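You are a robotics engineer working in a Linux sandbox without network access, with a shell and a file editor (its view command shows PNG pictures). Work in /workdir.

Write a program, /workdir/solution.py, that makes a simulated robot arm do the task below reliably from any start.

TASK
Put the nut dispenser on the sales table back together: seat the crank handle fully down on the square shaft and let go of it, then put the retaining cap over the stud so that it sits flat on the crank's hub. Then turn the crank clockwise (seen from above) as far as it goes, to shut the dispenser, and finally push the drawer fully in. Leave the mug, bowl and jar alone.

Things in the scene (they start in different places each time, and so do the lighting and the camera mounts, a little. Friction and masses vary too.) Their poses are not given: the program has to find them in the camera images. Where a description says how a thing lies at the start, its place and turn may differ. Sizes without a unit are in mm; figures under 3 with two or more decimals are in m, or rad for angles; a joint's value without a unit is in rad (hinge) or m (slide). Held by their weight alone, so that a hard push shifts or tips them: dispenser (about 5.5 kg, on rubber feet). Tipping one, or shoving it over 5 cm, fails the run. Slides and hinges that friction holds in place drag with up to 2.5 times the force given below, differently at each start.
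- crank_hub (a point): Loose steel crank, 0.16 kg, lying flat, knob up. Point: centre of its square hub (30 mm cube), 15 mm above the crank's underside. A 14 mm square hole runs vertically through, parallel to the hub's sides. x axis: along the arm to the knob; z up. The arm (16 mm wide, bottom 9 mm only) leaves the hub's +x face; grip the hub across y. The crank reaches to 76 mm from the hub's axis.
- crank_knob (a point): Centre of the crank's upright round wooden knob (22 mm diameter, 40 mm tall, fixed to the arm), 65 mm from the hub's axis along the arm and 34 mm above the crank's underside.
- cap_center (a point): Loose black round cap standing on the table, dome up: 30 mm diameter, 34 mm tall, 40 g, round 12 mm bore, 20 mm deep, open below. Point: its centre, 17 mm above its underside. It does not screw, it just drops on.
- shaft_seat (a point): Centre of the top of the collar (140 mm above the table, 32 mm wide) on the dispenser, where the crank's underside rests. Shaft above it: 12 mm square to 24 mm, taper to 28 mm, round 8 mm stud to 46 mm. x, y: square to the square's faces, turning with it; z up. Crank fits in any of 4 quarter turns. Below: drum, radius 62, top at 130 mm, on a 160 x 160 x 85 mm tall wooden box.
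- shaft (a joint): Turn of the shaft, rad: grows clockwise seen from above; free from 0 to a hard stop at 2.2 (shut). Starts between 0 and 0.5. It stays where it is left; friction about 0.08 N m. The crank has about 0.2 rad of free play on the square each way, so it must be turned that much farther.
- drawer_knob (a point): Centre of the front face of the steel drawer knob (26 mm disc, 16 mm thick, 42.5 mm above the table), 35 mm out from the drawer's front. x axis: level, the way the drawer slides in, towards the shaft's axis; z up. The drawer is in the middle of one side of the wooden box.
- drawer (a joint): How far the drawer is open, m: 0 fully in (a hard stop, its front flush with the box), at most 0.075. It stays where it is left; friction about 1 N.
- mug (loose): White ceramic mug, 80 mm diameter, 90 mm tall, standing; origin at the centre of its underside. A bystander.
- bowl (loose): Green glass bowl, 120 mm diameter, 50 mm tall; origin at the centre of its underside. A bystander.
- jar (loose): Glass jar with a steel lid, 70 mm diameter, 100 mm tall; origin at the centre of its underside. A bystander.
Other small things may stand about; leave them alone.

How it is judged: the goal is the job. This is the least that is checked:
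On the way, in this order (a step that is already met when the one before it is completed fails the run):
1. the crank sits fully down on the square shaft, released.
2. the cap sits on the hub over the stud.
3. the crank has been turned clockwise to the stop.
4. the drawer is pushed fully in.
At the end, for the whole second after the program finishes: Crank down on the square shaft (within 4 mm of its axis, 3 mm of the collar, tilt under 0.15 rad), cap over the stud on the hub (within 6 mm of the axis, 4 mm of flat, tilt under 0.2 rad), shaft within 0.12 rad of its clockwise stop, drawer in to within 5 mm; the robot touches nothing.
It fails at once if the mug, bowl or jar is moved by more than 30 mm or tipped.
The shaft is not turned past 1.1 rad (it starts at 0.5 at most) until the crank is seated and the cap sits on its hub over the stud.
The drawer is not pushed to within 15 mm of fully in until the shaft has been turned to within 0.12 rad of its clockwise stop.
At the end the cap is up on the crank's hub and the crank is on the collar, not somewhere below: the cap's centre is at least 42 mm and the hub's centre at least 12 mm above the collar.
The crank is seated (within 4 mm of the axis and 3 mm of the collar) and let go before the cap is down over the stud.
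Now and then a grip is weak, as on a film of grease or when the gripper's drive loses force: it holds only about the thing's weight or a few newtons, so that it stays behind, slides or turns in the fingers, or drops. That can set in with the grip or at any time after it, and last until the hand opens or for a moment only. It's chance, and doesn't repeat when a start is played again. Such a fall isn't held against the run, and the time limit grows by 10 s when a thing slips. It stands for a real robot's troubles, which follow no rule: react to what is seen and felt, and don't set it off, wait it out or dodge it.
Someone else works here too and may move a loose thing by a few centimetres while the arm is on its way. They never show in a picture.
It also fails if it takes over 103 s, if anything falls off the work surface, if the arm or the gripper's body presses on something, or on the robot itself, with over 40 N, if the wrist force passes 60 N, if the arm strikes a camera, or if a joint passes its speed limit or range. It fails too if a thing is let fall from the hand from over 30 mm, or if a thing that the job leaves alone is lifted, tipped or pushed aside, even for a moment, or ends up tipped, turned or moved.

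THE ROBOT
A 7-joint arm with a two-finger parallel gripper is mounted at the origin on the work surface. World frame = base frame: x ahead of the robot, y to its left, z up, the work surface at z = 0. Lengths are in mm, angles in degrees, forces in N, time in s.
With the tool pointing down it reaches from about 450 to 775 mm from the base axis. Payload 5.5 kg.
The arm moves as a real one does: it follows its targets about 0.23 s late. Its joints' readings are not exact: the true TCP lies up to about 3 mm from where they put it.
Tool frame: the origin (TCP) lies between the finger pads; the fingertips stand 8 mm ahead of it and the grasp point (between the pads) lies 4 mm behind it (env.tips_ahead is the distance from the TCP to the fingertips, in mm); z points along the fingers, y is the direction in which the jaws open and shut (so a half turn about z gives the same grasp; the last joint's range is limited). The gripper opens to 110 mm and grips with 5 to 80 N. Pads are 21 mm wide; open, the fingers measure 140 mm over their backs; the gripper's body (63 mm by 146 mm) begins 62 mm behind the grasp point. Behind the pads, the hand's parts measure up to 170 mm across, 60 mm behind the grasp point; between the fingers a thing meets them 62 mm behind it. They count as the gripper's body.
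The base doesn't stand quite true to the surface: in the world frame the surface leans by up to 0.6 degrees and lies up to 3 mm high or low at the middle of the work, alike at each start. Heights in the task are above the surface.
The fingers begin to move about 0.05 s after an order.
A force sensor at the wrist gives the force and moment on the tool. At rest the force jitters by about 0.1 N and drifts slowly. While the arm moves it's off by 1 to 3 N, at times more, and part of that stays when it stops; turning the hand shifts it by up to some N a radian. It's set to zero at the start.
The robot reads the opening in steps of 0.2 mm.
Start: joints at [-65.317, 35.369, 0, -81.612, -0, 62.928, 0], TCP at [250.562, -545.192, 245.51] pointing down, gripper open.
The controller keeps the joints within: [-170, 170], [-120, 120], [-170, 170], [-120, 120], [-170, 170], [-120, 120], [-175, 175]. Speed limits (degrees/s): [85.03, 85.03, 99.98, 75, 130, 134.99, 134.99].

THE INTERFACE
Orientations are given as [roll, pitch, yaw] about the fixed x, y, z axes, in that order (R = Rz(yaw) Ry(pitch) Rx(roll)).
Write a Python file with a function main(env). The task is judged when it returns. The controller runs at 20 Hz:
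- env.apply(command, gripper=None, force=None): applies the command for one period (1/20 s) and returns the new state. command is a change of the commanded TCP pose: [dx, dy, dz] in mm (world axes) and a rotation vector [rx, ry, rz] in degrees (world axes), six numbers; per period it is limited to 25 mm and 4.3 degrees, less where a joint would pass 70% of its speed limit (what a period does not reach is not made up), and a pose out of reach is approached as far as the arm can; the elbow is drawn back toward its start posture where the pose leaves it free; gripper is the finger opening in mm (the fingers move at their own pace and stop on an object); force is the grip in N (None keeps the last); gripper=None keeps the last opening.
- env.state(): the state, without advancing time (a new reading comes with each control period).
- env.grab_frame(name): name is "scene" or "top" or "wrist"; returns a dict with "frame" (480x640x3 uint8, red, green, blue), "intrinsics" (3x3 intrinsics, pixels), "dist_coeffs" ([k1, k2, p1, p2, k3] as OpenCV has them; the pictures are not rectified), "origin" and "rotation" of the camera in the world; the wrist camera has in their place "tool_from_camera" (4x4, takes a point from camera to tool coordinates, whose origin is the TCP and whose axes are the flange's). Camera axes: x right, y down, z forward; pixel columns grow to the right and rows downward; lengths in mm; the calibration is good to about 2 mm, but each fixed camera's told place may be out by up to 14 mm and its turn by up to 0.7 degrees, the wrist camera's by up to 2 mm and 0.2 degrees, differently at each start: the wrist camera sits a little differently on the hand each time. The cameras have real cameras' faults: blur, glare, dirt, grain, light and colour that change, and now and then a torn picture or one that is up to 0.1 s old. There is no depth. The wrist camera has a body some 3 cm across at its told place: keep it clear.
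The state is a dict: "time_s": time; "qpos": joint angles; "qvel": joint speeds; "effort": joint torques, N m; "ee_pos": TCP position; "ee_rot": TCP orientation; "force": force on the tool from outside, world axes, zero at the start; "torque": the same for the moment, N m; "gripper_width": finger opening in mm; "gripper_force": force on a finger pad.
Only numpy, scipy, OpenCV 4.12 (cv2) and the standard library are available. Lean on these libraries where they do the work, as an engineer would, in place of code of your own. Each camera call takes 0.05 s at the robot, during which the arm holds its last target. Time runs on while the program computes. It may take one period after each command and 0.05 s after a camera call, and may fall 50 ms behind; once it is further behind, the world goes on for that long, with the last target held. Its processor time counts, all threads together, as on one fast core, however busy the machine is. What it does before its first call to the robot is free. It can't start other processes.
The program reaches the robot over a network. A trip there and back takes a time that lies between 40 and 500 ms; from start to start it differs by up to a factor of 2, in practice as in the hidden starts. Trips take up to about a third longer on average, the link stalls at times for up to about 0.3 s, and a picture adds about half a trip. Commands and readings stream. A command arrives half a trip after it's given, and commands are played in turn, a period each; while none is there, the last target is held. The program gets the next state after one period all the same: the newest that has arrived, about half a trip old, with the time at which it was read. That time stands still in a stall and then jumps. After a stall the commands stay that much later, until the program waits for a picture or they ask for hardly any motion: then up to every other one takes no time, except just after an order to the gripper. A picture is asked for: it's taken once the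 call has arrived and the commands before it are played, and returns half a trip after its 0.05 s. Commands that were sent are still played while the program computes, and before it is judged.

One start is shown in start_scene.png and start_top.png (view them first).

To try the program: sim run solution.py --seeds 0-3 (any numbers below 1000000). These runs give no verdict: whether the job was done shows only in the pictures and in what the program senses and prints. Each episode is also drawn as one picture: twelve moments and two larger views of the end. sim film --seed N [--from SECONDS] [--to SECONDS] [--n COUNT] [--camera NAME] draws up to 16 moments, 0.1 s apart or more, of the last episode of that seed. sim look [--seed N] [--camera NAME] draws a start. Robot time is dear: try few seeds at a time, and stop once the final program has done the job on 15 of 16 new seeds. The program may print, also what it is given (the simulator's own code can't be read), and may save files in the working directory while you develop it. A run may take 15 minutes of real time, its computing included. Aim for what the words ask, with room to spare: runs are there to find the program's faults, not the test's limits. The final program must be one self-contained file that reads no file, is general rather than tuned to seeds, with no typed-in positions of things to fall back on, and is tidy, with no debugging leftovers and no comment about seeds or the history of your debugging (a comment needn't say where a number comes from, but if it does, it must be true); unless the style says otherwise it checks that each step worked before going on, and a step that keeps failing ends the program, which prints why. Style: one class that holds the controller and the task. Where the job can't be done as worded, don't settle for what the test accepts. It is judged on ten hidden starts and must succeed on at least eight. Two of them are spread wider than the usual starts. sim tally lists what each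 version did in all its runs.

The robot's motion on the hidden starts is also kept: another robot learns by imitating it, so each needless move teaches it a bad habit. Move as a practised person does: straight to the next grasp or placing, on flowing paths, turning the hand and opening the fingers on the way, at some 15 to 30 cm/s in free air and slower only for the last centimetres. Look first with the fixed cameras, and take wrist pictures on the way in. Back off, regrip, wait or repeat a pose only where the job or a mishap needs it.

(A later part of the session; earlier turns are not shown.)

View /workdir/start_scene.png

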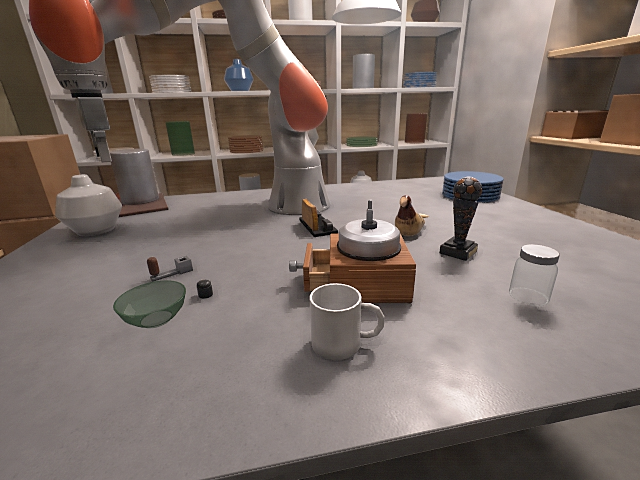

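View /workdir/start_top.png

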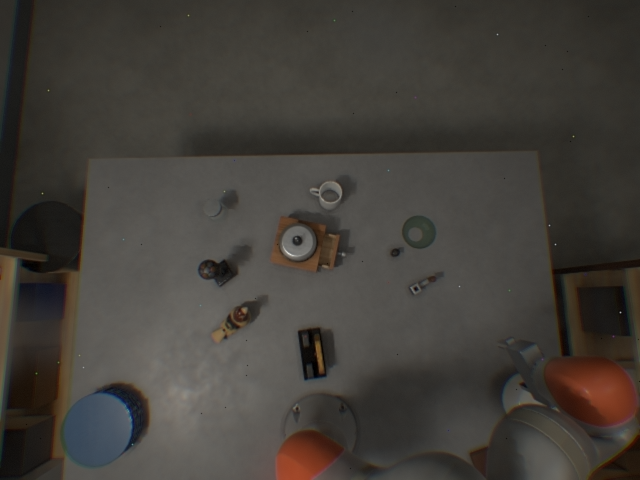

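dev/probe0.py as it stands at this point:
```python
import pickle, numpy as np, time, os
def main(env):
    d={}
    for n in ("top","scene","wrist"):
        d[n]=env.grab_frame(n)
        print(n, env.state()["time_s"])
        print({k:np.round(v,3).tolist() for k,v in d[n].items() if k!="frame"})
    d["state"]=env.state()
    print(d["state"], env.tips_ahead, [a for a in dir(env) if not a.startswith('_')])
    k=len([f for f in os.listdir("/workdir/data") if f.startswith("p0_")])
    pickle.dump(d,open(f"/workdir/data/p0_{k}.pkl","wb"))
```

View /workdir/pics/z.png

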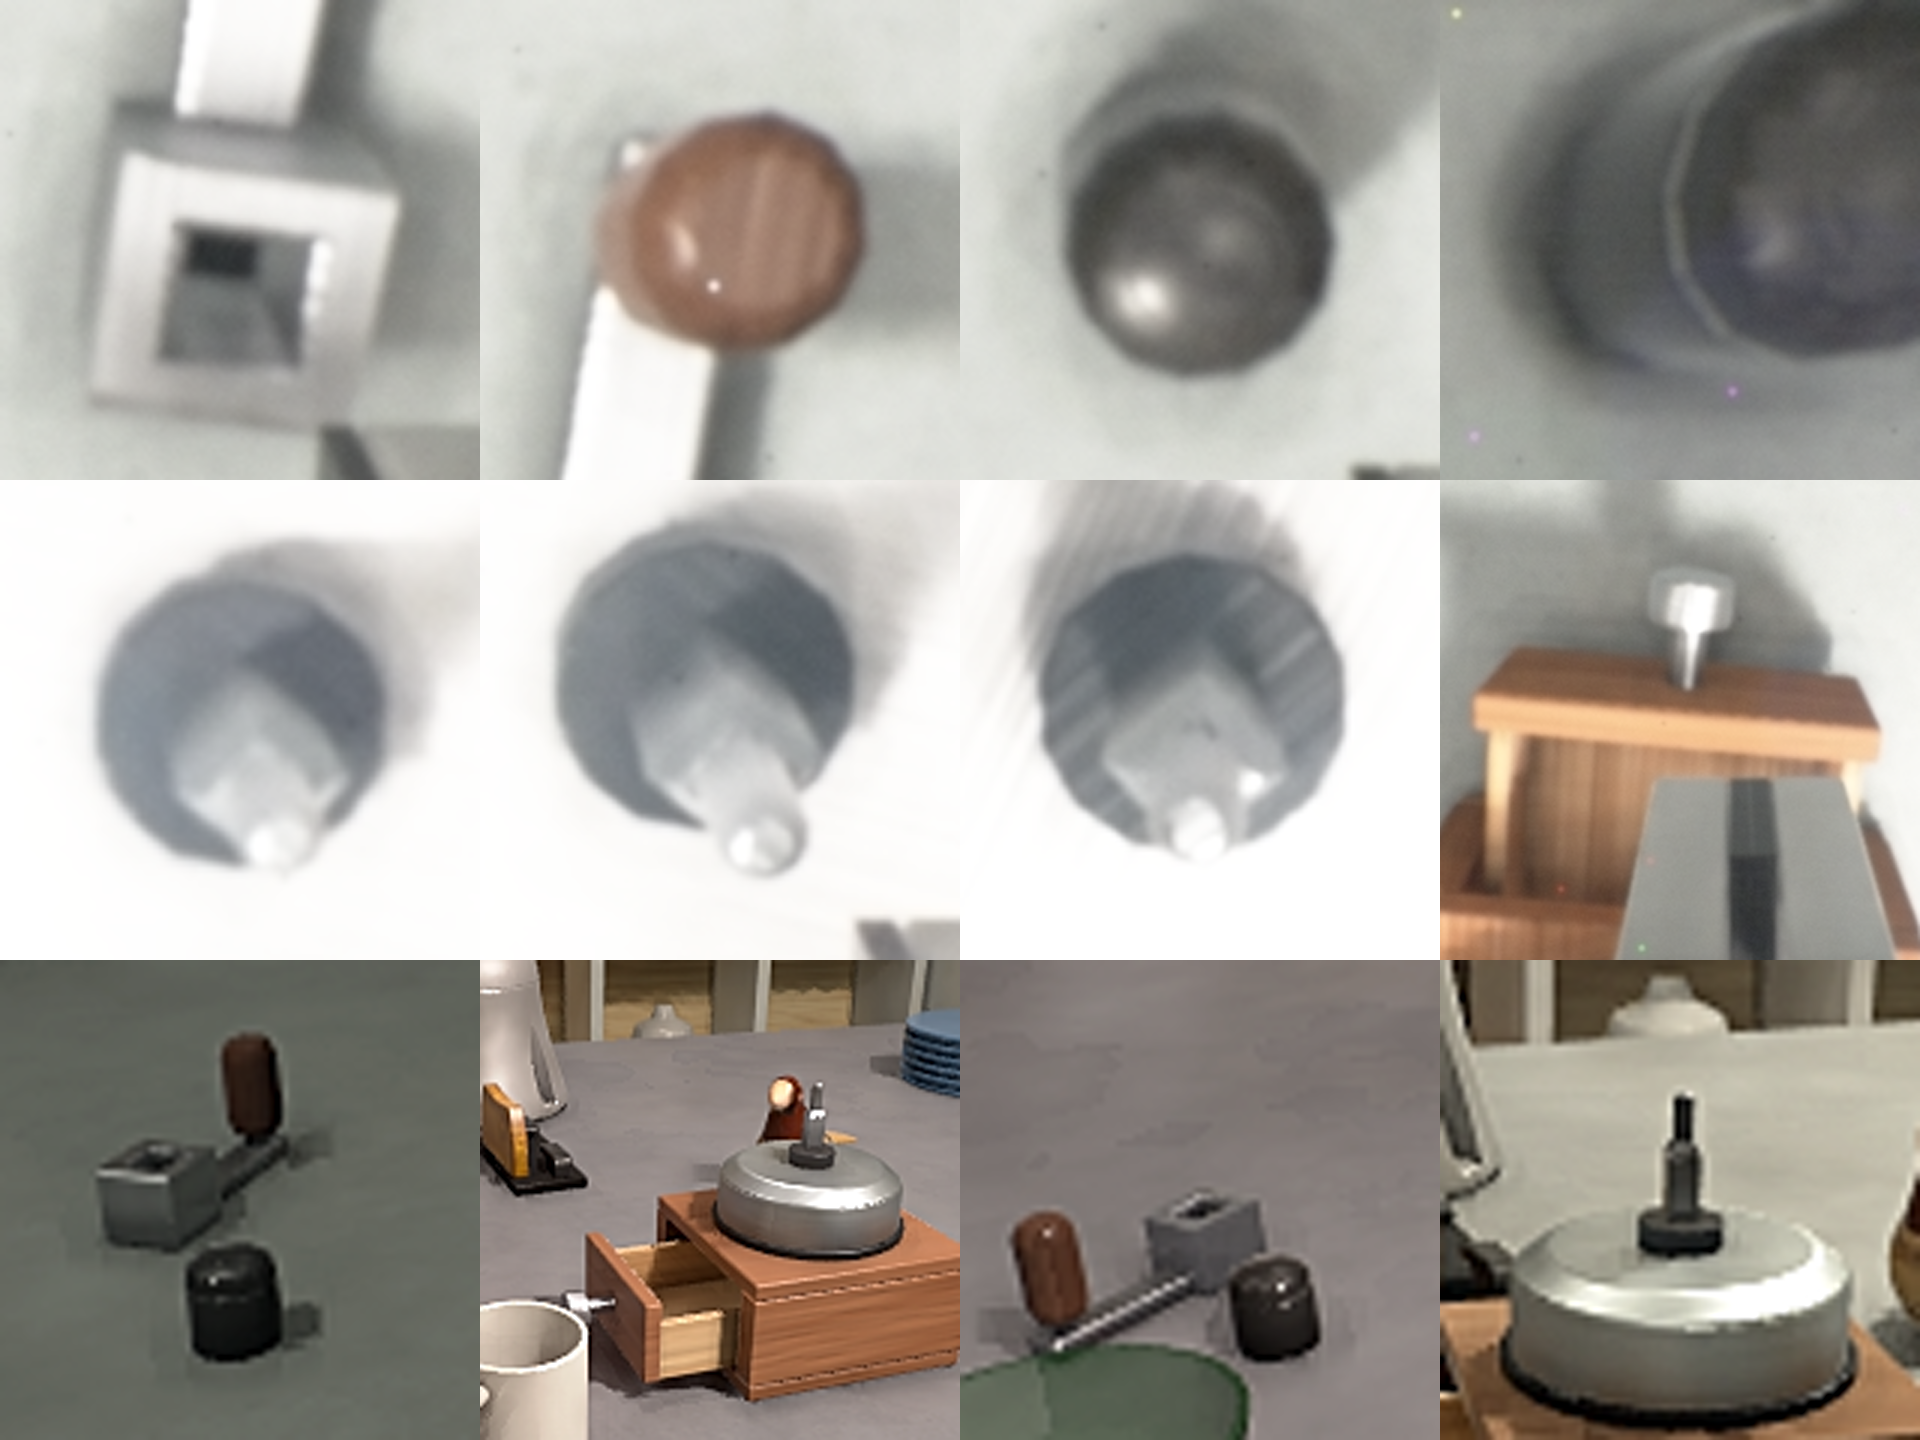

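```bash
cd /workdir; cat > dev/vis.py <<'E'
from types import SimpleNamespace

import cv2
import numpy as np
from scipy.spatial.transform import Rotation

cv2.setNumThreads(1)
KNOB_RADIUS = 65.0
def heading(deg):
    a = np.radians(deg)
    return np.stack([np.cos(a), np.sin(a), np.zeros_like(a)], -1)

def make_view(shot, origin, rotation):
    rgb = cv2.medianBlur(shot["frame"], 3)
    return SimpleNamespace(raw=shot["frame"], K=np.asarray(shot["intrinsics"]), dist=np.asarray(shot["dist_coeffs"]), origin=np.asarray(origin, float), R=rotation)

def project(view, points):
    c = (points - view.origin) @ view.R
    xy = c[..., :2] / np.maximum(c[..., 2:], 1.0)
    r2 = np.minimum((xy ** 2).sum(-1, keepdims=True), 2.0)
    xy = xy * (1 + view.dist[0] * r2 + view.dist[1] * r2 ** 2)
    return xy * np.diag(view.K)[:2] + view.K[:2, 2]

def sample(image, pixels):
    grid = pixels.reshape(-1, pixels.shape[-2], 2).astype(np.float32)
    values = cv2.remap(image, grid, None, cv2.INTER_LINEAR, borderMode=cv2.BORDER_REPLICATE)
    return values.reshape(pixels.shape[:-1] + image.shape[2:])

def tone_maps(view, size):
    """Lightness, redness and greenness of a picture relative to the table around each pixel."""
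    small = cv2.resize(view.raw, None, fx=0.25, fy=0.25, interpolation=cv2.INTER_AREA)
    table = cv2.resize(cv2.medianBlur(small, size), view.raw.shape[1::-1]).astype(np.float32)
    ratio = cv2.log((cv2.GaussianBlur(view.raw.astype(np.float32), (0, 0), 0.6) + 6) / (cv2.blur(table, (9, 9)) + 6))
    return cv2.transform(ratio, np.array([[.3, .5, .2], [1, -.5, -.5], [-.5, 1, -.5]]))

def peaks(score, count, spacing):
    rows, cols = np.nonzero(score == cv2.dilate(score, np.ones((spacing, spacing), np.uint8)))
    best = np.argsort(-score[rows, cols])[:count]
    return rows[best], cols[best]

def ring(radius, z, count=16):
    return radius * heading(np.arange(count) * 360 / count) + [0, 0, z]

def plane(z, centre, half, step):
    x, y = (np.arange(c - h, c + h, step) for c, h in zip(centre, half))
    return np.stack(np.broadcast_arrays(x[:, None], y[None, :], float(z)), -1)

def disc_filter(image, radius):
    n = int(radius) + 1
    kernel = np.clip(radius + .5 - np.hypot(*np.mgrid[-n:n + 1, -n:n + 1]), 0, 1)
    return cv2.filter2D(image, -1, kernel / kernel.sum())

def turned(points, yaws):
    return np.einsum("kij,nj->kni", Rotation.from_euler("z", np.reshape(yaws,(-1,1)), degrees=True).as_matrix(), points)

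def spot_dispenser(view, tones, centre, half):
    grid = plane(85, centre, half, 4)
    wood = np.clip(sample(tones[..., 1], project(view, grid)), 0, .3)
    outer, inner = disc_filter(wood, 82 / 4), disc_filter(wood, 60 / 4)
    row, col = peaks((outer * 82**2 - inner * 60**2) / (82**2 - 60**2) - inner, 1, 9)
    rough = grid[row[0], col[0]] * [1, 1, 0]
    side = np.linspace(-70, 70, 8)
    line = lambda d: np.c_[np.full(8, d), side, np.full(8, 85)]
    inside = np.vstack([*turned(line(75), [0, 90, 180, 270]), line(-100) * [1, .6, .85], line(-88) * [1, .6, .85]])
    outside = np.vstack([*turned(line(87), [0, 90, 270]), ring(50, 125)])
    yaws = np.arange(0, 360, 4.)
    shifts = plane(0, rough, (12.1, 12.1), 3).reshape(-1, 3)
    wood = np.clip(tones[..., 1], 0, .3)
    level = lambda p: sample(wood, project(view, shifts[:, None, None] + turned(p, yaws))).mean(-1)
    score = level(inside) - level(outside)
    i, j = np.unravel_index(score.argmax(), score.shape)
    return shifts[i], yaws[j], score[i, j]

def spot_crank(view, tones, centre, half, keep_out):
    grid = plane(30, centre, half, 2)
    light = sample(tones[..., 0], project(view, grid))
    hole = disc_filter(light, 7) - disc_filter(light, 2.5)
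    hubs = grid[peaks(hole*keep_out(grid), 40, 7)] * [1, 1, 0]
    at = lambda p: sample(tones, project(view, p))
    rim = at(hubs[:, None] + ring(11.5, 30, 12))[..., 0]
    hole = np.sort(rim, 1)[:, :6].mean(1) - at(hubs[:, None] + ring(2, 30, 4))[..., 0].mean(1)
    yaws = np.arange(0, 360, 5.)
    part = lambda p: at(hubs[:, None, None] + turned(p, yaws))
    knob = part(ring(5, 45, 6) + [KNOB_RADIUS, 0, 0]).mean(2)
    around = part(ring(21, 45, 12) + [KNOB_RADIUS, 0, 0])
    beside = part(np.array([[x, y, 15] for x in (-25, 0, 25, 50) for y in (-27, 27)]))
    metal = part(np.array([[25, 0, 9], [35, 0, 9], [11, 0, 30], [-11, 0, 30], [0, 11, 30], [0, -11, 30]]))
    brown = (knob[..., 1] - np.percentile(around[..., 1], 75, axis=2) + .3 * np.clip(np.median(around[..., 0], 2) - knob[..., 0], -.5, .5))
    clutter = np.abs(beside[..., 1]).mean(2) + np.abs(metal[..., 1].mean(2)) + .3 * np.abs(np.median(beside[..., 0], 2))
    score = np.sqrt(np.maximum(hole[:, None], 0) * np.maximum(brown, 0)) - clutter
    i, j = np.unravel_index(score.argmax(), score.shape)
    score2 = score[np.linalg.norm(hubs-hubs[i],axis=1)>15].max()
    return hubs[i], yaws[j], score[i, j], score2

def spot_cap(view, tones, centre, half, keep_out):
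    grid = plane(25, centre, half, 2)
    light = sample(tones[..., 0], project(view, grid))
    spots = grid[peaks((disc_filter(light, 12) - disc_filter(light, 7))*keep_out(grid), 25, 9)] * [1, 1, 0]
    at = lambda p: sample(tones, project(view, spots[:, None] + p))
    body = np.median(at(np.vstack([ring(10, 27, 12), ring(5, 30, 6)])), 1)
    around = at(ring(25, 20))
    score = (np.minimum(np.percentile(around[..., 0], 35, axis=1), 0) - body[:, 0] - 2*np.abs(body[:, 1:]).sum(1) - 2*np.abs(np.median(around[...,1:],1)).sum(1)
             - np.abs(np.median(at(ring(36, 20))[..., 0], 1)))
    return spots[score.argmax()], score.max(), np.sort(score)[-2]
E
cat > dev/t_top.py <<'E'
import sys,pickle,time; sys.path.insert(0,'dev')
from vis import *
d=pickle.load(open('data/p0_0.pkl','rb'))['top']
out=[];
for s in range(100):
    sh=dict(d,frame=cv2.imread(f'looks/top_{s}.png')[...,::-1].copy())
    v=make_view(sh,[440,-15,1245],Rotation.from_euler('xyz',[-171,0,-91],degrees=True).as_matrix())
    t=time.time();T=tone_maps(v,31);C,H=(560,-50),(300,550)
    p,yaw,sc=spot_dispenser(v,T,C,H)
    ko=lambda g:(np.linalg.norm(g[...,:2]-p[:2],axis=-1)>100).astype(np.float32)
    h,cy,s1,s2=spot_crank(v,T,C,H,ko)
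    k=h+65*heading(cy)
    ko2=lambda g:ko(g)*(np.linalg.norm(g[...,:2]-k[:2],axis=-1)>18)*(np.linalg.norm(g[...,:2]-h[:2],axis=-1)>24)
    c,c1,c2=spot_cap(v,T,C,H,ko2)
    print(s,p[:2],yaw,round(sc,2),'|',h[:2],cy,round(s1,2),round(s2,2),'|',c[:2],round(c1,2),round(c2,2),round(time.time()-t,3))
    im=sh['frame'][...,::-1].copy(); P=lambda x:tuple(project(v,x).round().astype(int))
    cv2.line(im,P(p+[0,0,85]),P(p+[0,0,85]-130*heading(yaw)),(0,255,0));cv2.line(im,P(h+[0,0,30]),P(k+[0,0,45]),(0,0,255));cv2.circle(im,P(c+[0,0,25]),8,(255,255,0))
    out.append(im[160:335,230:470])
cv2.imwrite('pics/z.png',np.vstack([np.hstack(out[i:i+8]) for i in range(0,96,8)]))
E
OMP_NUM_THREADS=1 python3 dev/t_top.py
```

View /workdir/pics/z.png

```text
0 [587.9  78.9] 72.0 0.18 | [ 466. -386.] 15.0 0.56 0.21 | [ 616. -284.] 0.5 0.32 0.325
1 [632.9 212.9] 104.0 0.25 | [ 524. -372.] 235.0 0.33 0.19 | [ 542. -212.] 0.58 0.18 0.269
2 [548.9 216.9] 76.0 0.27 | [ 372. -236.] 335.0 0.55 0.12 | [ 642. -220.] 0.54 0.23 0.271
3 [503.9 167.9] 92.0 0.25 | [ 456. -418.] 250.0 0.39 0.12 | [ 598. -188.] 0.63 0.07 0.333
4 [548.9 227.9] 76.0 0.26 | [ 528. -226.] 300.0 0.43 0.1 | [ 636. -270.] 0.61 0.14 0.285
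5 [672.9 131.9] 84.0 0.24 | [ 516. -392.] 240.0 0.43 0.17 | [ 592. -282.] 0.52 0.17 0.276
6 [559.9 139.9] 84.0 0.27 | [ 406. -316.] 345.0 0.51 0.15 | [558. -92.] 0.46 0.18 0.282
7 [552.9  47.9] 80.0 0.28 | [ 420. -398.] 65.0 0.55 0.12 | [ 548. -214.] 0.57 0.24 0.3
8 [472.9 179.9] 96.0 0.27 | [ 434. -394.] 170.0 0.41 0.17 | [ 678. -144.] 0.58 0.29 0.302
9 [660.9  43.9] 100.0 0.26 | [ 506. -232.] 235.0 0.54 0.32 | [ 550. -146.] 0.51 0.08 0.283
10 [568.9  88.9] 76.0 0.28 | [ 512. -362.] 155.0 0.43 0.11 | [ 588. -232.] 0.59 0.24 0.273
11 [508.9 112.9] 76.0 0.11 | [ 462. -444.] 110.0 0.08 0.06 | [ 562. -346.] 0.08 0.07 0.256
12 [661.9 106.9] 80.0 0.23 | [ 588. -272.] 190.0 0.52 0.19 | [ 526. -146.] 0.66 0.46 0.285
13 [560.9  70.9] 84.0 0.24 | [ 522. -290.] 330.0 0.53 0.23 | [ 648. -308.] 0.44 0.11 0.281
14 [567.9 170.9] 100.0 0.24 | [ 632. -268.] 80.0 0.46 0.2 | [ 586. -170.] 0.54 0.28 0.254
15 [540.9 126.9] 72.0 0.24 | [ 508. -312.] 145.0 0.59 0.18 | [ 592. -270.] 0.67 0.28 0.298
16 [480.9 224.9] 84.0 0.26 | [ 562. -288.] 45.0 0.59 0.31 | [ 644. -186.] 0.68 0.31 0.291
17 [608.9  31.9] 84.0 0.28 | [ 454. -164.] 230.0 0.57 0.23 | [ 568. -194.] 0.53 0.26 0.29
18 [679.9 103.9] 76.0 0.24 | [ 506. -218.] 175.0 0.3 0.1 | [ 572. -242.] 0.22 0.14 0.303
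19 [644.9 279.9] 76.0 0.25 | [ 414. -396.] 40.0 0.35 0.23 | [ 658. -172.] 0.69 0.37 0.307
20 [635.9  67.9] 92.0 0.26 | [ 406. -302.] 145.0 0.39 0.22 | [348.  46.] 0.48 0.32 0.304
21 [552.9  95.9] 76.0 0.26 | [ 528. -308.] 295.0 0.55 0.29 | [ 648. -246.] 0.7 0.23 0.301
22 [651.9 147.9] 96.0 0.24 | [ 480. -394.] 325.0 0.39 0.19 | [688.  -6.] 0.42 0.37 0.298
23 [717.9 142.9] 76.0 0.24 | [ 542. -212.] 305.0 0.59 0.18 | [ 632. -190.] 0.71 0.27 0.274
24 [520.9 164.9] 88.0 0.26 | [ 532. -442.] 60.0 0.59 0.32 | [ 564. -304.] 0.44 0.12 0.326
25 [452.9 -12.1] 88.0 0.26 | [ 578. -228.] 325.0 0.61 0.2 | [ 562. -156.] 0.59 0.4 0.306
26 [615.9 139.9] 96.0 0.26 | [ 460. -378.] 50.0 0.33 0.08 | [ 632. -292.] 0.42 0.18 0.274
27 [496.9 223.9] 84.0 0.24 | [ 472. -270.] 140.0 0.55 0.12 | [ 634. -308.] 0.69 0.37 0.293
28 [685.9 167.9] 72.0 0.25 | [ 642. -210.] 145.0 0.65 0.2 | [ 568. -290.] 0.55 0.3 0.312
29 [471.9 102.9] 84.0 0.25 | [ 426. -306.] 305.0 0.55 0.14 | [ 548. -224.] 0.52 0.12 0.262
30 [488.9  91.9] 92.0 0.26 | [ 410. -358.] 250.0 0.51 0.26 | [ 526. -294.] 0.57 0.21 0.283
31 [484.9  95.9] 88.0 0.23 | [ 534. -278.] 165.0 0.4 0.11 | [ 686. -130.] 0.29 0.2 0.301
32 [655.9  58.9] 84.0 0.21 | [ 522. -312.] 85.0 0.43 0.05 | [ 716. -146.] 0.37 0.14 0.304
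33 [544.9 150.9] 80.0 0.26 | [ 638. -262.] 175.0 0.56 0.12 | [ 696. -198.] 0.53 0.45 0.338
34 [548.9  98.9] 92.0 0.27 | [ 552. -294.] 345.0 0.52 0.25 | [ 642. -254.] 0.69 0.5 0.274
35 [516.9  35.9] 104.0 0.26 | [ 524. -396.] 25.0 0.43 0.24 | [ 550. -314.] 0.45 0.14 0.314
36 [496.9 166.9] 84.0 0.26 | [ 496. -204.] 135.0 0.49 0.18 | [ 604. -280.] 0.55 0.31 0.297
37 [464.9  79.9] 96.0 0.27 | [ 504. -298.] 165.0 0.51 0.22 | [ 666. -166.] 0.48 0.18 0.249
38 [693.9 167.9] 92.0 0.22 | [ 490. -400.] 255.0 0.38 0.19 | [ 638. -180.] 0.75 0.41 0.247
39 [685.9 187.9] 264.0 0.16 | [ 528. -368.] 170.0 0.42 0.21 | [332.  74.] 0.28 0.22 0.282
40 [519.9  86.9] 76.0 0.27 | [ 520. -384.] 210.0 0.49 0.27 | [ 562. -224.] 0.56 0.14 0.266
41 [672.9 263.9] 100.0 0.21 | [ 426. -274.] 85.0 0.27 0.13 | [ 564. -178.] 0.39 0.21 0.254
42 [600.9 227.9] 92.0 0.22 | [ 518. -378.] 105.0 0.36 0.12 | [ 632. -238.] 0.69 0.33 0.29
43 [577.9 106.9] 100.0 0.26 | [ 458. -356.] 80.0 0.48 0.14 | [ 628. -196.] 0.51 0.22 0.317
44 [488.9  39.9] 104.0 0.26 | [ 396. -246.] 250.0 0.5 0.1 | [ 608. -180.] 0.36 0.22 0.305
45 [552.9  19.9] 100.0 0.27 | [ 570. -358.] 75.0 0.47 0.19 | [ 706. -140.] 0.41 0.24 0.313
46 [635.9  75.9] 92.0 0.27 | [ 550. -192.] 335.0 0.56 0.15 | [ 576. -284.] 0.37 0.25 0.285
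47 [488.9  54.9] 80.0 0.25 | [ 510. -342.] 180.0 0.49 0.05 | [ 554. -180.] 0.47 0.1 0.246
48 [668.9 231.9] 92.0 0.2 | [ 402. -346.] 130.0 0.41 0.13 | [ 600. -372.] 0.52 0.22 0.256
49 [649.9 147.9] 96.0 0.23 | [ 372. -282.] 45.0 0.62 0.13 | [ 580. -164.] 0.51 0.22 0.272
50 [588.9 282.9] 104.0 0.21 | [ 518. -372.] 250.0 0.44 0.17 | [ 592. -200.] 0.72 0.49 0.26
51 [636.9 199.9] 80.0 0.26 | [ 520. -306.] 270.0 0.55 0.11 | [ 558. -190.] 0.57 0.2 0.28
52 [588.9 138.9] 76.0 0.26 | [ 462. -372.] 5.0 0.41 0.24 | [ 566. -266.] 0.74 0.51 0.282
53 [544.9  82.9] 104.0 0.27 | [ 458. -164.] 285.0 0.54 0.19 | [ 692. -192.] 0.73 0.41 0.277
54 [471.9 151.9] 92.0 0.26 | [ 406. -346.] 350.0 0.44 0.12 | [ 574. -310.] 0.37 0.14 0.327
55 [575.9 195.9] 80.0 0.26 | [ 486. -326.] 10.0 0.53 0.2 | [ 704. -132.] 0.64 0.25 0.318
56 [502.9 104.9] 96.0 0.26 | [ 460. -322.] 35.0 0.47 0.17 | [ 594. -208.] 0.54 0.31 0.279
57 [616.9  47.9] 84.0 0.27 | [ 356. -272.] 40.0 0.41 0.16 | [ 628. -320.] 0.59 0.29 0.292
58 [483.9 164.9] 80.0 0.25 | [ 386. -390.] 265.0 0.33 0.17 | [ 514. -266.] 0.43 0.33 0.309
59 [693.9 106.9] 84.0 0.23 | [ 600. -362.] 215.0 0.38 0.17 | [ 554. -238.] 0.45 0.2 0.279
60 [480.9  95.9] 104.0 0.26 | [ 448. -368.] 105.0 0.21 0.19 | [ 588. -316.] 0.62 0.36 0.289
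61 [484.9  79.9] 96.0 0.27 | [ 616. -170.] 190.0 0.6 0.18 | [ 564. -262.] 0.57 0.16 0.281
62 [571.9 127.9] 84.0 0.27 | [ 514. -394.] 90.0 0.42 0.11 | [ 670. -152.] 0.48 0.28 0.249
63 [600.9 251.9] 88.0 0.24 | [ 570. -324.] 0.0 0.46 0.1 | [ 574. -110.] 0.52 0.32 0.271
64 [540.9  86.9] 84.0 0.27 | [ 540. -202.] 175.0 0.58 0.19 | [ 522. -126.] 0.57 0.25 0.283
65 [560.9 130.9] 80.0 0.24 | [ 530. -194.] 250.0 0.61 0.44 | [ 530. -364.] 0.91 0.4 0.281
66 [611.9  67.9] 92.0 0.25 | [348. -10.] 115.0 0.38 0.37 | [ 722. -158.] 0.62 0.55 0.306
67 [604.9 151.9] 84.0 0.26 | [ 470. -228.] 180.0 0.65 0.28 | [ 538. -272.] 0.62 0.43 0.279
68 [560.9 162.9] 96.0 0.26 | [ 442. -314.] 355.0 0.49 0.28 | [314.  40.] 0.32 0.25 0.264
69 [576.9 138.9] 96.0 0.26 | [ 506. -298.] 65.0 0.57 0.22 | [ 658. -130.] 0.5 0.38 0.287
70 [563.9  82.9] 104.0 0.27 | [ 438. -452.] 20.0 0.38 0.26 | [ 580. -278.] 0.63 0.3 0.285
71 [476.9 188.9] 92.0 0.27 | [ 530. -314.] 230.0 0.62 0.15 | [ 632. -206.] 0.59 0.33 0.252
72 [472.9 -37.1] 76.0 0.15 | [ 440. -410.] 75.0 0.14 0.06 | [ 520. -256.] 0.25 0.01 0.266
73 [689.9 167.9] 104.0 0.23 | [ 524. -370.] 235.0 0.44 0.26 | [ 520. -284.] 0.64 0.47 0.253
74 [520.9  39.9] 92.0 0.25 | [ 454. -312.] 100.0 0.49 0.25 | [ 560. -236.] 0.46 0.31 0.256
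75 [649.9 163.9] 96.0 0.24 | [ 578. -376.] 75.0 0.32 0.13 | [ 552. -368.] 0.29 0.26 0.286
76 [508.9 238.9] 96.0 0.21 | [ 532. -136.] 220.0 0.2 0.05 | [824.  -6.] 0.06 0.06 0.284
77 [531.9 203.9] 84.0 0.28 | [ 394. -478.] 20.0 0.43 0.2 | [ 548. -236.] 0.49 0.32 0.271
78 [524.9 179.9] 100.0 0.21 | [ 584. -386.] 35.0 0.39 0.15 | [ 688. -262.] 0.5 0.14 0.305
79 [533.9 126.9] 72.0 0.26 | [ 574. -276.] 60.0 0.48 0.19 | [ 548. -262.] 0.36 0.23 0.27
80 [664.9  47.9] 92.0 0.25 | [ 608. -298.] 190.0 0.53 0.18 | [ 688. -148.] 0.73 0.34 0.256
81 [488.9 159.9] 96.0 0.25 | [ 404. -382.] 0.0 0.31 0.11 | [ 600. -304.] 0.3 0.24 0.28
82 [556.9 231.9] 104.0 0.24 | [ 360. -268.] 45.0 0.47 0.18 | [ 598. -224.] 0.65 0.33 0.312
83 [659.9 -25.1] 84.0 0.24 | [ 640. -292.] 140.0 0.55 0.11 | [ 706. -214.] 0.48 0.41 0.278
84 [649.9 259.9] 100.0 0.21 | [ 570. -206.] 260.0 0.54 0.19 | [ 694. -122.] 0.77 0.35 0.318
85 [484.9  82.9] 88.0 0.26 | [ 546. -344.] 35.0 0.41 0.16 | [ 612. -216.] 0.75 0.26 0.312
86 [636.9  -9.1] 84.0 0.25 | [ 482. -426.] 105.0 0.58 0.19 | [ 540. -266.] 0.52 0.15 0.31
87 [580.9 179.9] 88.0 0.24 | [ 580. -294.] 145.0 0.47 0.13 | [ 578. -366.] 0.48 0.19 0.289
88 [488.9 159.9] 96.0 0.25 | [ 486. -206.] 150.0 0.35 0.1 | [ 680. -242.] 0.31 0.24 0.26
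89 [612.9 161.9] 252.0 0.13 | [ 358. -346.] 65.0 0.38 0.08 | [ 564. -282.] 0.52 0.22 0.259
90 [644.9 151.9] 88.0 0.24 | [ 582. -170.] 65.0 0.33 0.07 | [ 642. -200.] 0.39 0.08 0.29
91 [695.9 143.9] 84.0 0.25 | [ 400. -270.] 265.0 0.62 0.11 | [ 670. -152.] 0.55 0.23 0.292
92 [472.9 -13.1] 84.0 0.27 | [ 546. -280.] 260.0 0.53 0.27 | [ 638. -130.] 0.57 0.33 0.281
93 [584.9 222.9] 88.0 0.24 | [ 572. -198.] 240.0 0.51 0.08 | [ 640. -160.] 0.58 0.31 0.315
94 [651.9 154.9] 72.0 0.25 | [ 606. -224.] 65.0 0.55 0.28 | [ 718. -114.] 0.59 0.35 0.278
95 [636.9 166.9] 84.0 0.25 | [ 404. -302.] 265.0 0.36 0.16 | [340.  88.] 0.37 0.22 0.302
96 [551.9 243.9] 88.0 0.27 | [ 330. -286.] 260.0 0.64 0.1 | [ 646. -212.] 0.58 0.22 0.296
97 [651.9 265.9] 108.0 0.15 | [ 570. -352.] 265.0 0.33 0.11 | [ 704. -170.] 0.29 0.08 0.26
98 [600.9 278.9] 80.0 0.24 | [ 438. -426.] 55.0 0.25 0.15 | [ 572. -348.] 0.66 0.49 0.258
99 [649.9 264.9] 104.0 0.24 | [ 426. -420.] 105.0 0.53 0.09 | [ 606. -210.] 0.67 0.35 0.261
```

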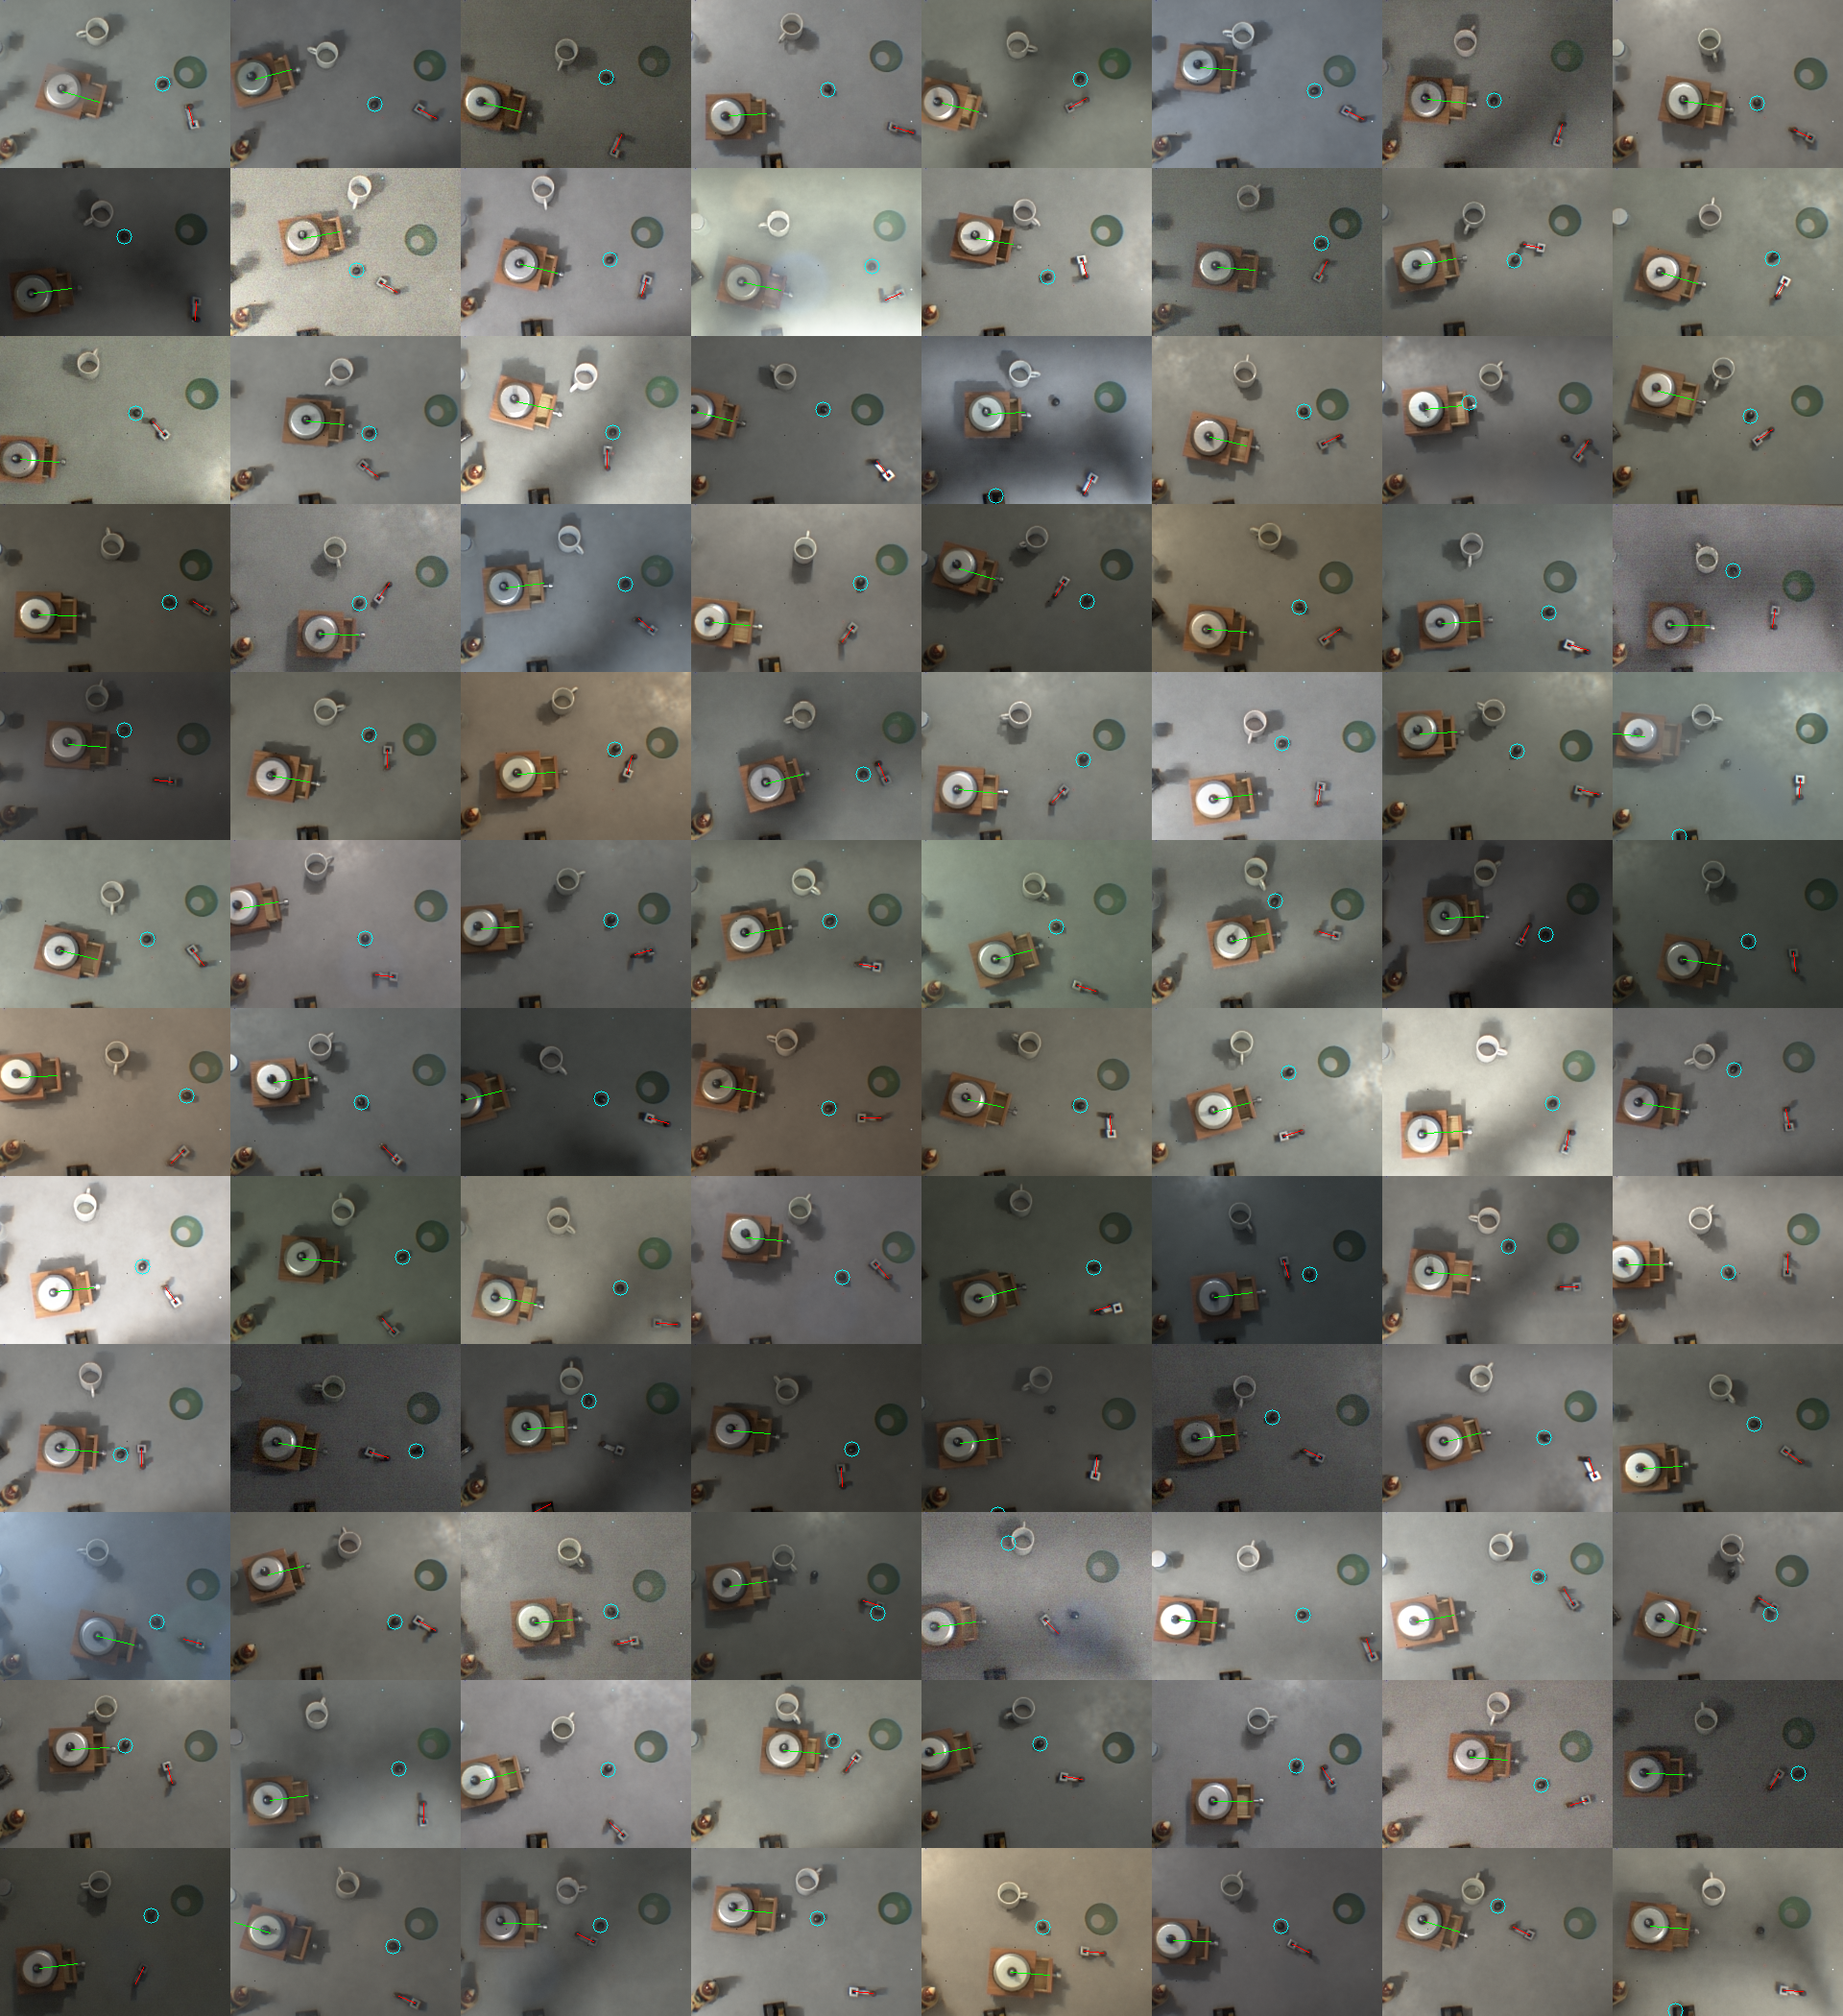

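```bash
cd /workdir; cat > dev/probe0.py <<'E'
import pickle, hashlib
def main(env):
    d={n:env.grab_frame(n) for n in ("top","scene")}
    k=hashlib.md5(repr(d['top']['origin']).encode()).hexdigest()[:6]
    print(k, env.state()['time_s'])
    pickle.dump(d,open(f"/workdir/data/fx_{k}.pkl","wb"))
E
sim run dev/probe0.py --seeds 11,18,20,22,39,58,60,66,68,72,75,76,79,81,83,89,95,97,8,9,12,31,64,65 > data/fx.txt; grep -v -e peaks -e printed data/fx.txt | paste - - | head -30
cat > dev/geo.py <<'E'
import sys,pickle; sys.path.insert(0,'dev')
from vis import *
from scipy.optimize import least_squares
log,pics=pickle.load(open('data/p1.pkl','rb'))
def wv(p):
    s=p[4];R=Rotation.from_euler('xyz',s['ee_rot'],degrees=True).as_matrix();T=p[2]['tool_from_camera']
    return make_view(p[2],s['ee_pos']+R@T[:3,3],R@T[:3,:3])
V={p[0]:wv(p) for p in pics[2:]}
ims=[]
for t,z,c in (('disp280',85,(575,70)),('disp215b',85,(575,70)),('drawer',75,(550,-30))):
    g=plane(z,c,(120,160),.5); im=sample(V[t].raw,project(V[t],g))[...,::-1].copy(); ims.append(im); print(V[t].origin)
cv2.imwrite('pics/z.png',np.hstack(ims))
E
python3 dev/geo.py
```

View /workdir/pics/z.png

```text
seed 11: ran (1.92 s)	    cff6bb 0.5417
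seed 18: ran (1.86 s)	    482d23 0.4833
seed 20: ran (1.72 s)	    49fae5 0.3667
seed 22: ran (1.9 s)	    e0c56e 0.525
seed 39: ran (1.8 s)	    68ecb9 0.425
seed 58: ran (1.77 s)	    d2776e 0.4
seed 60: ran (1.86 s)	    ee71d0 0.475
seed 66: ran (1.82 s)	    62729d 0.45
seed 68: ran (1.69 s)	    6bfce9 0.3417
seed 72: ran (1.82 s)	    05a774 0.4417
seed 75: ran (1.8 s)	    4dff57 0.4333
seed 76: ran (1.65 s)	    5b7227 0.3083
seed 79: ran (1.69 s)	    541cd5 0.3417
seed 81: ran (1.84 s)	    cdfee6 0.4667
seed 83: ran (1.85 s)	    752ed5 0.4833
seed 89: ran (1.79 s)	    54bd02 0.4333
seed 95: ran (1.79 s)	    9eb554 0.425
seed 97: ran (1.73 s)	    584851 0.3667
seed 8: ran (1.74 s)	    7433aa 0.4
seed 9: ran (1.76 s)	    f3af7f 0.4083
seed 12: ran (1.69 s)	    e1eb75 0.3417
seed 31: ran (1.67 s)	    a65d64 0.325
seed 64: ran (1.81 s)	    b6c6b1 0.45
seed 65: ran (1.67 s)	    551c4f 0.3167
24 run	
[639.86743036  88.27398728 408.79975151]
[587.13660736  24.24127044 343.7517898 ]
[ 514.6637369  -153.52103304  328.82485676]
```

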